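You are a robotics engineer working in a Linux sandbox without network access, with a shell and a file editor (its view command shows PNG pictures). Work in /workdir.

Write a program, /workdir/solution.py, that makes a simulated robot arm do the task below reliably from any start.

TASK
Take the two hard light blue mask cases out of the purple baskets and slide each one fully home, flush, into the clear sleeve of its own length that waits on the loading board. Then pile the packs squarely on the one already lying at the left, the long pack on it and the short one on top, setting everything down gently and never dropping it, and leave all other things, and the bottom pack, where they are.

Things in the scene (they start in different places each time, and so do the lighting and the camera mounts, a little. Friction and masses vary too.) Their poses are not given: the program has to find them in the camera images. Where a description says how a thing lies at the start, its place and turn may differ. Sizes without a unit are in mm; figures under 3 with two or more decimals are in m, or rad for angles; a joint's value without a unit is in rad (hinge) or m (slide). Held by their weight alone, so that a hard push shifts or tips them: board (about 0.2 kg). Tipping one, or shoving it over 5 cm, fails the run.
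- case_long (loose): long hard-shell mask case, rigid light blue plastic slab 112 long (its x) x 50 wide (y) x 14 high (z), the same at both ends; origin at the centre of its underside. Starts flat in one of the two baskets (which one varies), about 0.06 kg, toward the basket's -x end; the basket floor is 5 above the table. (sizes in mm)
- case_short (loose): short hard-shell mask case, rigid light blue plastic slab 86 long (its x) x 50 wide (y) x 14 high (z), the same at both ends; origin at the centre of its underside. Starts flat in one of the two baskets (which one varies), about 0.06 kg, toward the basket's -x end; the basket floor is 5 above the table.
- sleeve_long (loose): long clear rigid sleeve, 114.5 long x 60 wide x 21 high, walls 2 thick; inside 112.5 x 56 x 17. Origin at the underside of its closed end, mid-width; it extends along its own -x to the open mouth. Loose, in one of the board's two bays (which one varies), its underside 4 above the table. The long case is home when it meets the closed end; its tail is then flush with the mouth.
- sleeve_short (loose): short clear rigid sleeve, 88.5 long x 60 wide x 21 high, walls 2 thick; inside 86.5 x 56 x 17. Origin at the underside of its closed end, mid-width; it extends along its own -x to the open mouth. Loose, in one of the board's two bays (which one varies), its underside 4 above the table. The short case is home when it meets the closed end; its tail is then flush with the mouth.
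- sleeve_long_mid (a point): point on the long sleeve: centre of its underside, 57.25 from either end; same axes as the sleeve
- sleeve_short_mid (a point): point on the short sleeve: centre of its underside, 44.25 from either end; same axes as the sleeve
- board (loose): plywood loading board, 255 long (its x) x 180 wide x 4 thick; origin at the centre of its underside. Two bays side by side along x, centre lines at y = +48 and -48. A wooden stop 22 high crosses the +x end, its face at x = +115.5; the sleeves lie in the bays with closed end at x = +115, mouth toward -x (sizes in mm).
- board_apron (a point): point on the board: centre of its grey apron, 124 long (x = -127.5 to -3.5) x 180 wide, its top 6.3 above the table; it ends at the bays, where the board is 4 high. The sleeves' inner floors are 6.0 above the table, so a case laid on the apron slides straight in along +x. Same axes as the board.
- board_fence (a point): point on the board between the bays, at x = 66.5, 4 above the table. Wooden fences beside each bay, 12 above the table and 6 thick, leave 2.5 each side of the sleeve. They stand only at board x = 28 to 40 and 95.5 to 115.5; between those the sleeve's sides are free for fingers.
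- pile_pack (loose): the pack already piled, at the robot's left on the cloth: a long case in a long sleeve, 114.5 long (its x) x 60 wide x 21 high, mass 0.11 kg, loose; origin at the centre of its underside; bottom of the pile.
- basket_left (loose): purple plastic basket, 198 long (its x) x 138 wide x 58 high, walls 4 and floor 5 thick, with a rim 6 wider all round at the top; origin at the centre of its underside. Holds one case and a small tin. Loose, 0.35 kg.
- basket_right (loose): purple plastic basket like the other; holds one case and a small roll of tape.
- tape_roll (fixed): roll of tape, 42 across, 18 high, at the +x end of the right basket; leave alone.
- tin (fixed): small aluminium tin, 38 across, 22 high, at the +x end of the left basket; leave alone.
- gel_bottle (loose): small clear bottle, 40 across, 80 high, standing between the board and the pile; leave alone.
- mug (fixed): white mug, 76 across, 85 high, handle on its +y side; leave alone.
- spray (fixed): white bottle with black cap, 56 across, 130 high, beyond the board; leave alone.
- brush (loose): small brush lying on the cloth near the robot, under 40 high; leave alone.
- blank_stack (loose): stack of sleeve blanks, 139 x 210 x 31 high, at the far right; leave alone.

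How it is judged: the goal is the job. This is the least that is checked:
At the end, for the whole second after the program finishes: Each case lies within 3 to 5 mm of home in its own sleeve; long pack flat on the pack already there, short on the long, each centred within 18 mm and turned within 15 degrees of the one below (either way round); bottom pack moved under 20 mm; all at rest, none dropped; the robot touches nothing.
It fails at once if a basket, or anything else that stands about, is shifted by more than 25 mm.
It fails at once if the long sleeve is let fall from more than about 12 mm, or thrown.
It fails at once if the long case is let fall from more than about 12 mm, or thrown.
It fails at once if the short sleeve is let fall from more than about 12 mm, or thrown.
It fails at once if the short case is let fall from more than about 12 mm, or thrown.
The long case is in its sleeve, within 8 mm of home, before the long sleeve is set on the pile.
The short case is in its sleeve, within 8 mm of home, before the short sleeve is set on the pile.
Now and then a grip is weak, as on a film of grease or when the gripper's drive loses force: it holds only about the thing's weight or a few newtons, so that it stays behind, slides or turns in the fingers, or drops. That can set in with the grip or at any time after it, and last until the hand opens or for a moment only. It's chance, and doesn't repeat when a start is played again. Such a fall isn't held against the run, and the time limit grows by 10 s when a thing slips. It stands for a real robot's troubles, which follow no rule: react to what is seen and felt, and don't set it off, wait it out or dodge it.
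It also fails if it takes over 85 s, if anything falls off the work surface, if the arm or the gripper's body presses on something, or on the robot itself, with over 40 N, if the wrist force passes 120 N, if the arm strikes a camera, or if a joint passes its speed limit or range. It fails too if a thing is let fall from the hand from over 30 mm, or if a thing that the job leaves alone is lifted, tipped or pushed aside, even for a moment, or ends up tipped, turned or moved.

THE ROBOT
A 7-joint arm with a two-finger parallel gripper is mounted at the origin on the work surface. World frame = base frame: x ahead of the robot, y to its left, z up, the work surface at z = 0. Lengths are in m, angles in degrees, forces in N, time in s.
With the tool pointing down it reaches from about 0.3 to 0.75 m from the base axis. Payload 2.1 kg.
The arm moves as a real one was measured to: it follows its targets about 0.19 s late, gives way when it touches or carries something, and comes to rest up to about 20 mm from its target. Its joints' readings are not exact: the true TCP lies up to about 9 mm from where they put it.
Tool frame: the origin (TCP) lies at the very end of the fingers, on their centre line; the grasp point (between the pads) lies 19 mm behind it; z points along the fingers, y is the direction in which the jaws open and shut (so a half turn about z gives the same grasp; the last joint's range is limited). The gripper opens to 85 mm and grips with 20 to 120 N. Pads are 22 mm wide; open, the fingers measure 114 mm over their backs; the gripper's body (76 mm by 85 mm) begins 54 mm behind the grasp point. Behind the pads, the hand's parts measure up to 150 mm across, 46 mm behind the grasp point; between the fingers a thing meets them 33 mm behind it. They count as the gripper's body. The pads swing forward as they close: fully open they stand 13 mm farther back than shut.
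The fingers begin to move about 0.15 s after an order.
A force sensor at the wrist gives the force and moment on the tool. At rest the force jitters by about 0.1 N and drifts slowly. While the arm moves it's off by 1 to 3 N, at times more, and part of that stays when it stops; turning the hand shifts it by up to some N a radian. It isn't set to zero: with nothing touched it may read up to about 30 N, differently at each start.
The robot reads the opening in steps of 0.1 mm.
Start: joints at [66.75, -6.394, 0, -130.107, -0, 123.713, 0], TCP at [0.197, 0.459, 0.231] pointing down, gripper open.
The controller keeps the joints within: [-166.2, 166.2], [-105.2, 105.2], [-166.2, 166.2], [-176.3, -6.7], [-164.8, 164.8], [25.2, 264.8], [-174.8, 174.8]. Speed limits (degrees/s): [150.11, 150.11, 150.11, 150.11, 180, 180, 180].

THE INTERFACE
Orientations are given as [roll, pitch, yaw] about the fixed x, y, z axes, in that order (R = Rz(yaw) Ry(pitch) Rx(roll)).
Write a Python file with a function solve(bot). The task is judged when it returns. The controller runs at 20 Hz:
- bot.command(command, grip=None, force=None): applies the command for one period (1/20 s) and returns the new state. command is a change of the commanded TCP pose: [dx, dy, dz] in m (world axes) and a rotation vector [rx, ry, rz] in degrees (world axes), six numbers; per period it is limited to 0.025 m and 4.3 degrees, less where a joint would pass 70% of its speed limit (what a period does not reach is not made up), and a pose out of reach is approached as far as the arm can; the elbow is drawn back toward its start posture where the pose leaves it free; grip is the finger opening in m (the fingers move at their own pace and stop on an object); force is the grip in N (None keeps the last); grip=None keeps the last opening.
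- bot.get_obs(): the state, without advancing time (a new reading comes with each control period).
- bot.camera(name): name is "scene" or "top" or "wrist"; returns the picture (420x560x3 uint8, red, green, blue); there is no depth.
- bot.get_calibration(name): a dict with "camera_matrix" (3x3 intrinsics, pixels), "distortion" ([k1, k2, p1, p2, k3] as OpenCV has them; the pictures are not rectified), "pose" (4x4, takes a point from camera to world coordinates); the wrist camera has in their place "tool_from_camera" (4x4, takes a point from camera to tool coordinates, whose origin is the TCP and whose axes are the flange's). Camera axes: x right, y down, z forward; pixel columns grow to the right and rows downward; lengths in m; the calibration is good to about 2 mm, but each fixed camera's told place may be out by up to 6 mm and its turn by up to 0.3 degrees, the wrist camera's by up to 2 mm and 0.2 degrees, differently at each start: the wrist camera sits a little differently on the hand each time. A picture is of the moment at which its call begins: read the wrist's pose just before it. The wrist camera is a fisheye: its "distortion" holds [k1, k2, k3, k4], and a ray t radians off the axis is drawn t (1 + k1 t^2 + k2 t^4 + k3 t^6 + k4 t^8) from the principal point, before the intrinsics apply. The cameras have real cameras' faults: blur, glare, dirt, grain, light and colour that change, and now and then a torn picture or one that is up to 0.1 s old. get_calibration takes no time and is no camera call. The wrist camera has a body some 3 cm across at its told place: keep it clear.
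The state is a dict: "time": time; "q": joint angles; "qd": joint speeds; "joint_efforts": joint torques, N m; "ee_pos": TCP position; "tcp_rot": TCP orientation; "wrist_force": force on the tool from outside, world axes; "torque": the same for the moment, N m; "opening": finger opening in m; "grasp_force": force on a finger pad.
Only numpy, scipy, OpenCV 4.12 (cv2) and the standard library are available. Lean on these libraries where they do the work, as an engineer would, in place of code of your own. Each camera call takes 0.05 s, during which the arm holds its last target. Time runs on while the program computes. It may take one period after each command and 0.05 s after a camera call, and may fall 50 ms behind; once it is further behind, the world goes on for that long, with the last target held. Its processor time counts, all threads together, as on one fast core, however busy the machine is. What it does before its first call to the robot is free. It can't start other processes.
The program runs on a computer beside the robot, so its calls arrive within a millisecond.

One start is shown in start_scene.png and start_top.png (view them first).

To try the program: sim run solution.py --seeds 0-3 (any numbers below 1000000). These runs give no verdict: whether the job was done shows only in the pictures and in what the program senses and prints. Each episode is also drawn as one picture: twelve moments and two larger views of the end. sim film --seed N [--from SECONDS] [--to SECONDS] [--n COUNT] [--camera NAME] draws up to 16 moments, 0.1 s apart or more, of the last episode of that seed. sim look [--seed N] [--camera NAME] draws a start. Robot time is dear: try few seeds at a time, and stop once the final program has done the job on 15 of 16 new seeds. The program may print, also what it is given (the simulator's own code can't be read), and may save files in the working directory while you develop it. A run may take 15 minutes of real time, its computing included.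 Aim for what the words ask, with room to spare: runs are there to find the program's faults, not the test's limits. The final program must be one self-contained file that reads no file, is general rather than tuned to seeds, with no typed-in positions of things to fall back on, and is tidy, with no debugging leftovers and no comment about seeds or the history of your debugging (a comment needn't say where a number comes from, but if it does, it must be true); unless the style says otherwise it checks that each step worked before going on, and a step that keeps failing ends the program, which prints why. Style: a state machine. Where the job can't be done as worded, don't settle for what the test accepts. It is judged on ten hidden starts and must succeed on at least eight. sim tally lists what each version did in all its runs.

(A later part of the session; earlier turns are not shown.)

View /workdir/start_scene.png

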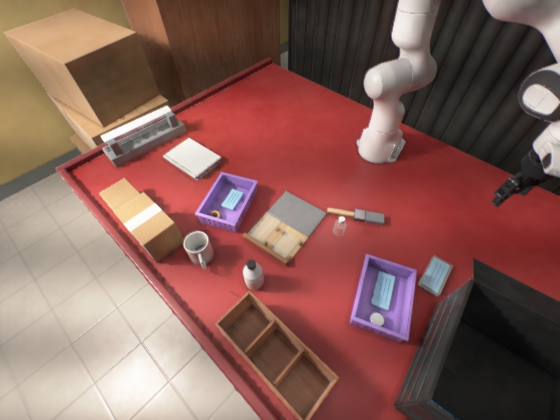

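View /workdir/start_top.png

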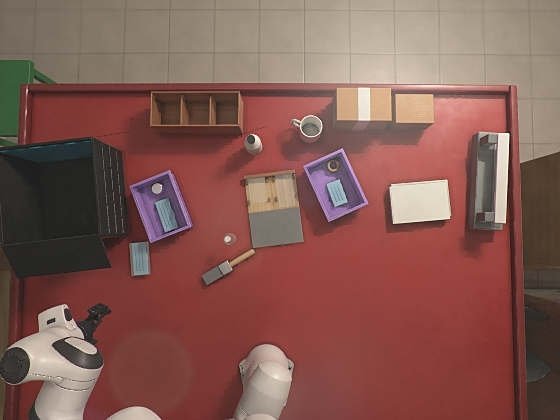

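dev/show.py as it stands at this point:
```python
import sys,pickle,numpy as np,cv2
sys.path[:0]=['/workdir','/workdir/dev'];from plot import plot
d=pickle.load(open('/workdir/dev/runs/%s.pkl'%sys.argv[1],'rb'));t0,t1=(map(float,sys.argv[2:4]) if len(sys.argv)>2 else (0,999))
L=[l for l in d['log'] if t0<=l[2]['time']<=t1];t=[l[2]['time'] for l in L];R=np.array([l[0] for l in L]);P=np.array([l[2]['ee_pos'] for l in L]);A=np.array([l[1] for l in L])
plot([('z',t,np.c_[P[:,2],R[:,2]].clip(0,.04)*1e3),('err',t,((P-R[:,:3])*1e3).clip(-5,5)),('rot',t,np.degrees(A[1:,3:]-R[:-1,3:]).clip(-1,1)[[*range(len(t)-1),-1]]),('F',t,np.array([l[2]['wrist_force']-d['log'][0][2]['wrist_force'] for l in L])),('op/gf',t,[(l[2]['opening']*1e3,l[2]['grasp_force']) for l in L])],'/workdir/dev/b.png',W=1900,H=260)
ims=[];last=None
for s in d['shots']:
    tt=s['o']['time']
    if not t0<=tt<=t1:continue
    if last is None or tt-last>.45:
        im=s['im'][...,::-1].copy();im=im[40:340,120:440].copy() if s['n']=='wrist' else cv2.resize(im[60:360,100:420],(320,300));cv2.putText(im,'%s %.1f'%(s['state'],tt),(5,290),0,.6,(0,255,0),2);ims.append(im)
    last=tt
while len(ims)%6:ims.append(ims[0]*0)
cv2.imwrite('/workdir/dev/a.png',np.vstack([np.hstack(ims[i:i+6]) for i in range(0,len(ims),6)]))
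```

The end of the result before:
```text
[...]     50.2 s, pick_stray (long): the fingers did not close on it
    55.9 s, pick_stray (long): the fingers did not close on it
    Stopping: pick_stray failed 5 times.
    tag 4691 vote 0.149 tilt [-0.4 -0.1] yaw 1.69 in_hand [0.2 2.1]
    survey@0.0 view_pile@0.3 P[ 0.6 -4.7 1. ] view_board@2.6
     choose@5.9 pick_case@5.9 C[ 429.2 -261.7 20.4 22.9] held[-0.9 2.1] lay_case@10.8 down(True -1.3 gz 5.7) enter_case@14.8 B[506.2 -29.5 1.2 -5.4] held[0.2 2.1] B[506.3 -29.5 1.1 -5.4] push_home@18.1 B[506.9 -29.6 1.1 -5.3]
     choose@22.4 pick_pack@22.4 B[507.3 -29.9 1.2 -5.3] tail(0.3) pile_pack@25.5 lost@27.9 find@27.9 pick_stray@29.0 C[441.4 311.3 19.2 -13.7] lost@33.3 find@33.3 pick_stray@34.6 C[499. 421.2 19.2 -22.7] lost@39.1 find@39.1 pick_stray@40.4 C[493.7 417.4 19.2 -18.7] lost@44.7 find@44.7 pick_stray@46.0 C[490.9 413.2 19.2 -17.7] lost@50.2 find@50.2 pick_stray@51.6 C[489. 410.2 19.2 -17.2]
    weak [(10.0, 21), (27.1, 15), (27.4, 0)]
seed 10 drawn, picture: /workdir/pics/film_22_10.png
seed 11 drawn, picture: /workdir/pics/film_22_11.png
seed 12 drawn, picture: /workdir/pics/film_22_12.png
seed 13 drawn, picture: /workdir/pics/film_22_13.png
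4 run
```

```bash
cd /workdir; python3 dev/show.py 7697 25 46; cp dev/a.png dev/c.png;  python3 dev/show.py 4691 25 46; sim film --seed 13 --from 27 --to 34 --n 12 --camera wrist
```

View /workdir/dev/c.png

View /workdir/dev/a.png

View /workdir/pics/film_22_10.png

```text
picture: /workdir/pics/part_2_13.png
```

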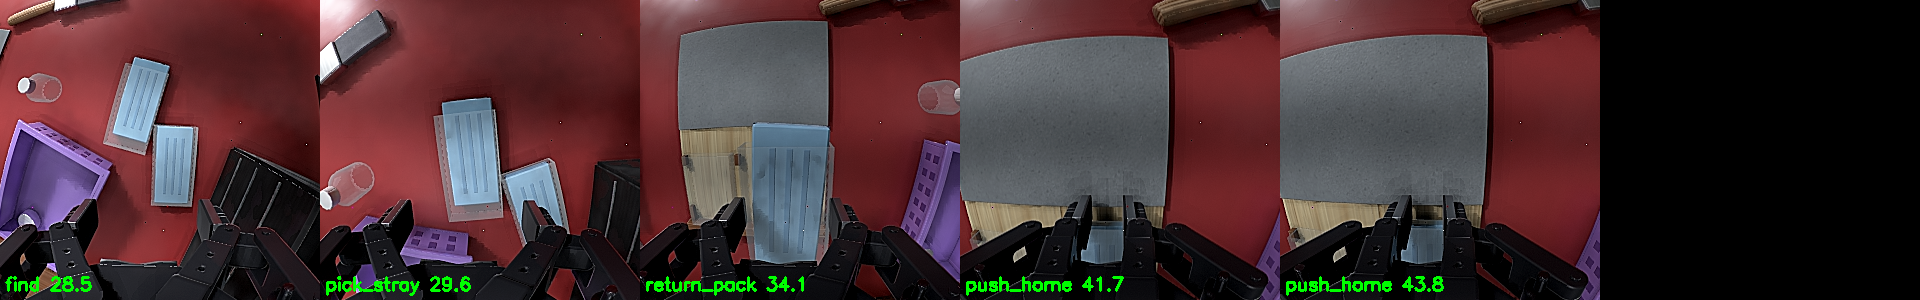

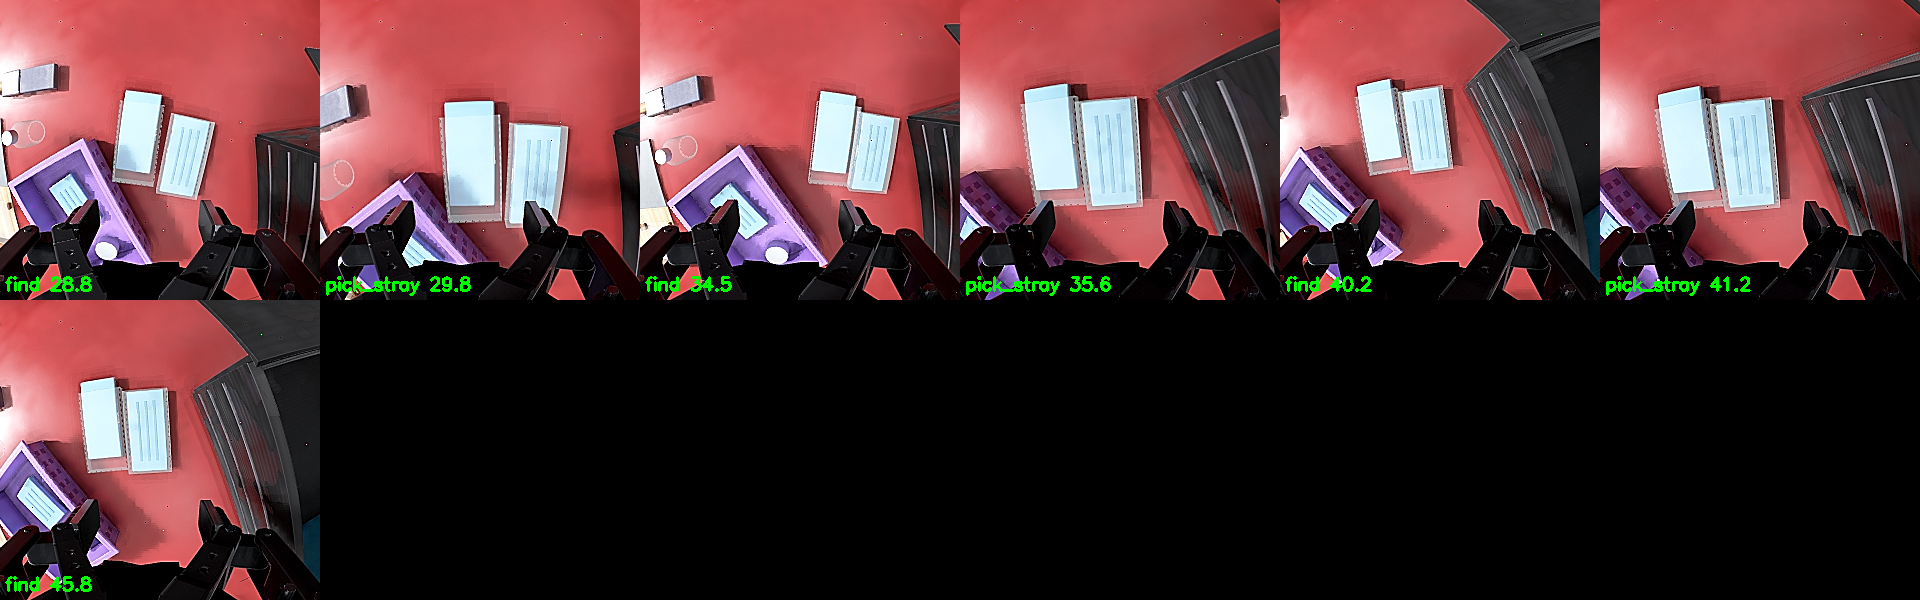

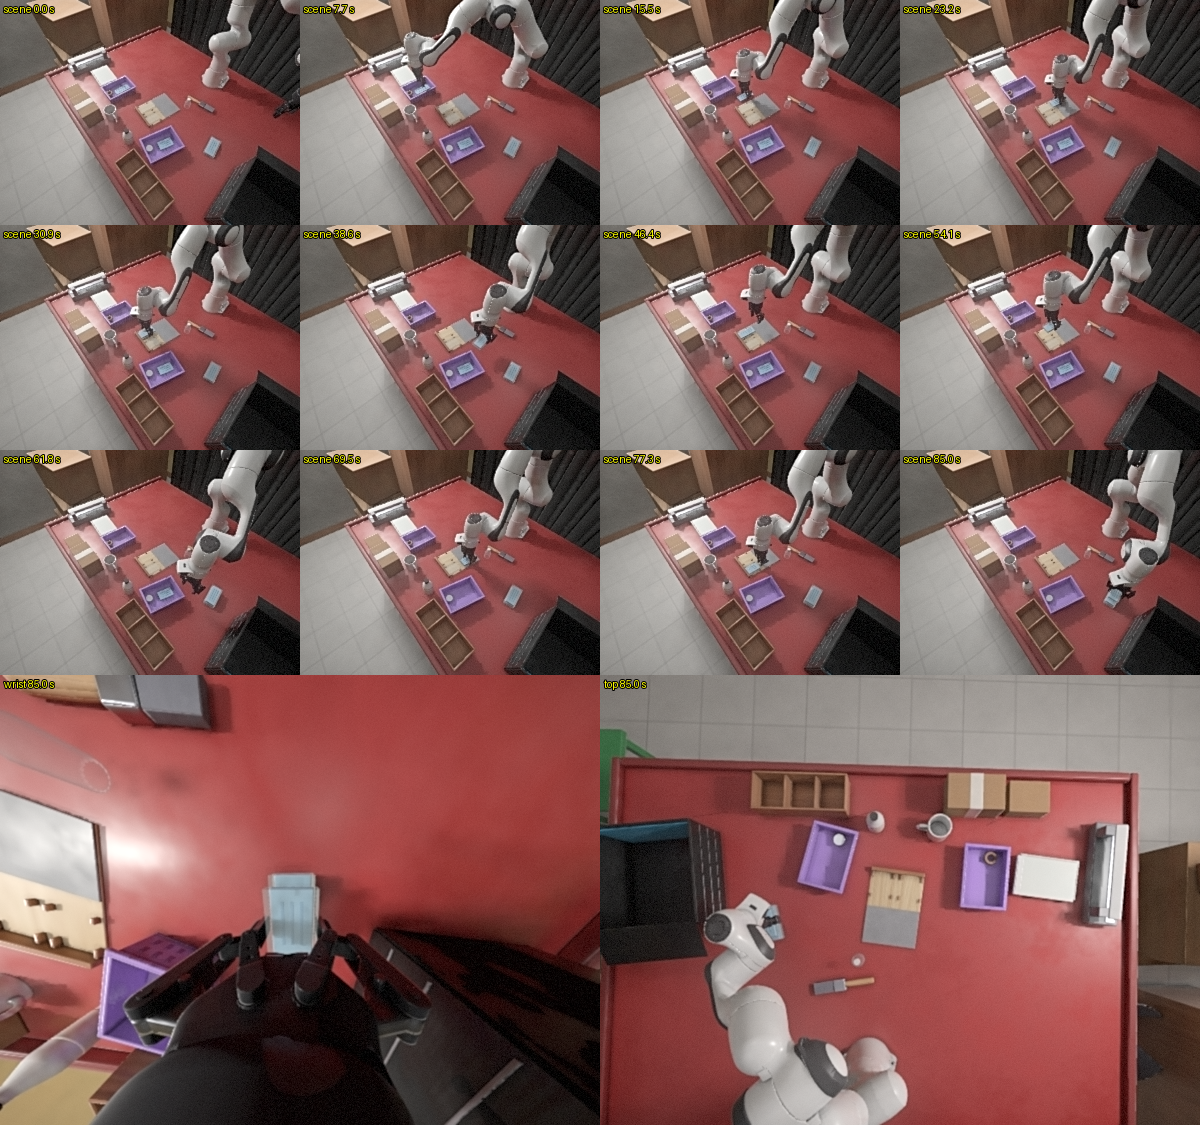

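View /workdir/pics/part_2_13.png

```bash
cd /workdir; python3 dev/show.py 4691 26 36; python3 -c "
import pickle
d=pickle.load(open('dev/runs/4691.pkl','rb'))
for s in d['shots']:
  if 28<s['o']['time']<36:print(s['state'],s['hand'].round(3),s['pile'].round(3),s['item']['pose'].round(3))"
```

View /workdir/dev/b.png

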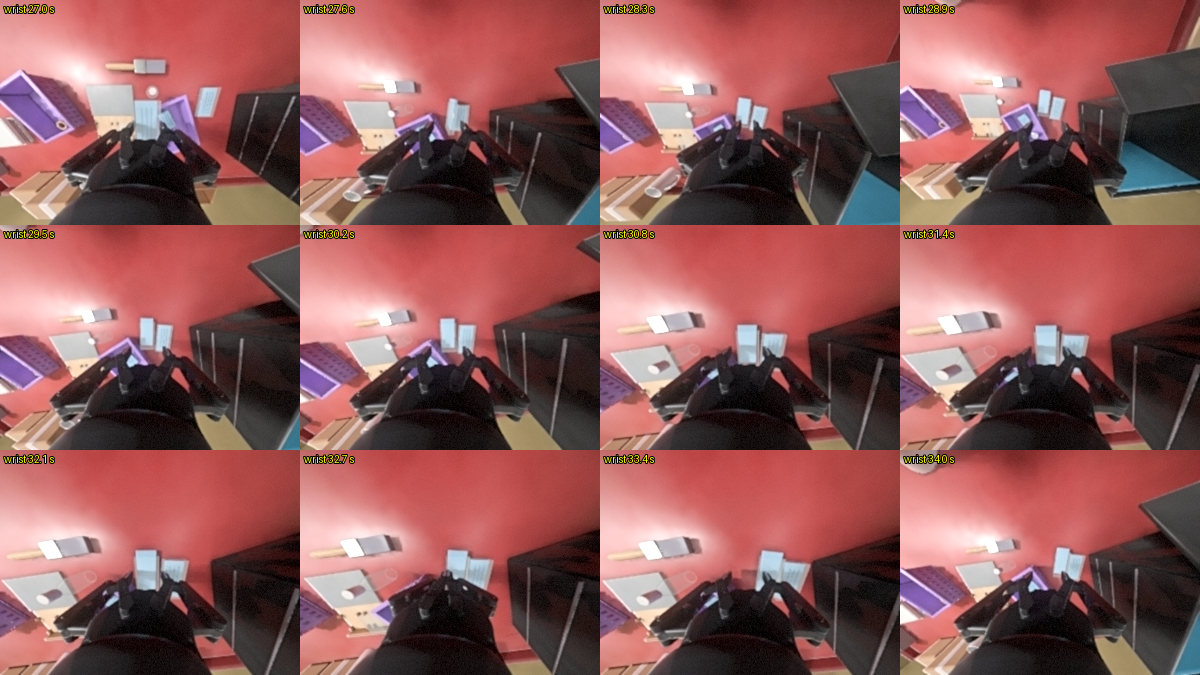

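```text
find [ 0.481  0.328  0.169 -0.001 -0.001 -0.082] [ 0.478  0.36   0.022  0.     0.    -0.082] [ 0.442  0.33   0.105  0.     0.    -0.082]
pick_stray [ 0.461  0.306  0.091  0.001  0.    -0.256] [ 0.478  0.36   0.022  0.     0.    -0.082] [ 0.441  0.31   0.017  0.     0.    -0.256]
pick_stray [ 0.46   0.306  0.091  0.001  0.    -0.255] [ 0.478  0.36   0.022  0.     0.    -0.082] [ 0.441  0.31   0.017  0.     0.    -0.256]
pick_stray [ 0.459  0.306  0.09  -0.001  0.003 -0.253] [ 0.478  0.36   0.022  0.     0.    -0.082] [ 0.441  0.31   0.017  0.     0.    -0.256]
find [ 0.48   0.301  0.169 -0.001  0.001 -0.239] [ 0.478  0.36   0.022  0.     0.    -0.082] [ 0.441  0.311  0.014  0.     0.    -0.239]
pick_stray [ 0.518  0.409  0.091  0.002  0.    -0.412] [ 0.478  0.36   0.022  0.     0.    -0.082] [ 0.5    0.418  0.017  0.     0.    -0.413]
pick_stray [ 0.518  0.41   0.091  0.002 -0.    -0.412] [ 0.478  0.36   0.022  0.     0.    -0.082] [ 0.5    0.418  0.017  0.     0.    -0.413]
pick_stray [ 0.518  0.409  0.09   0.001  0.001 -0.412] [ 0.478  0.36   0.022  0.     0.    -0.082] [ 0.5    0.418  0.017  0.     0.    -0.413]
```

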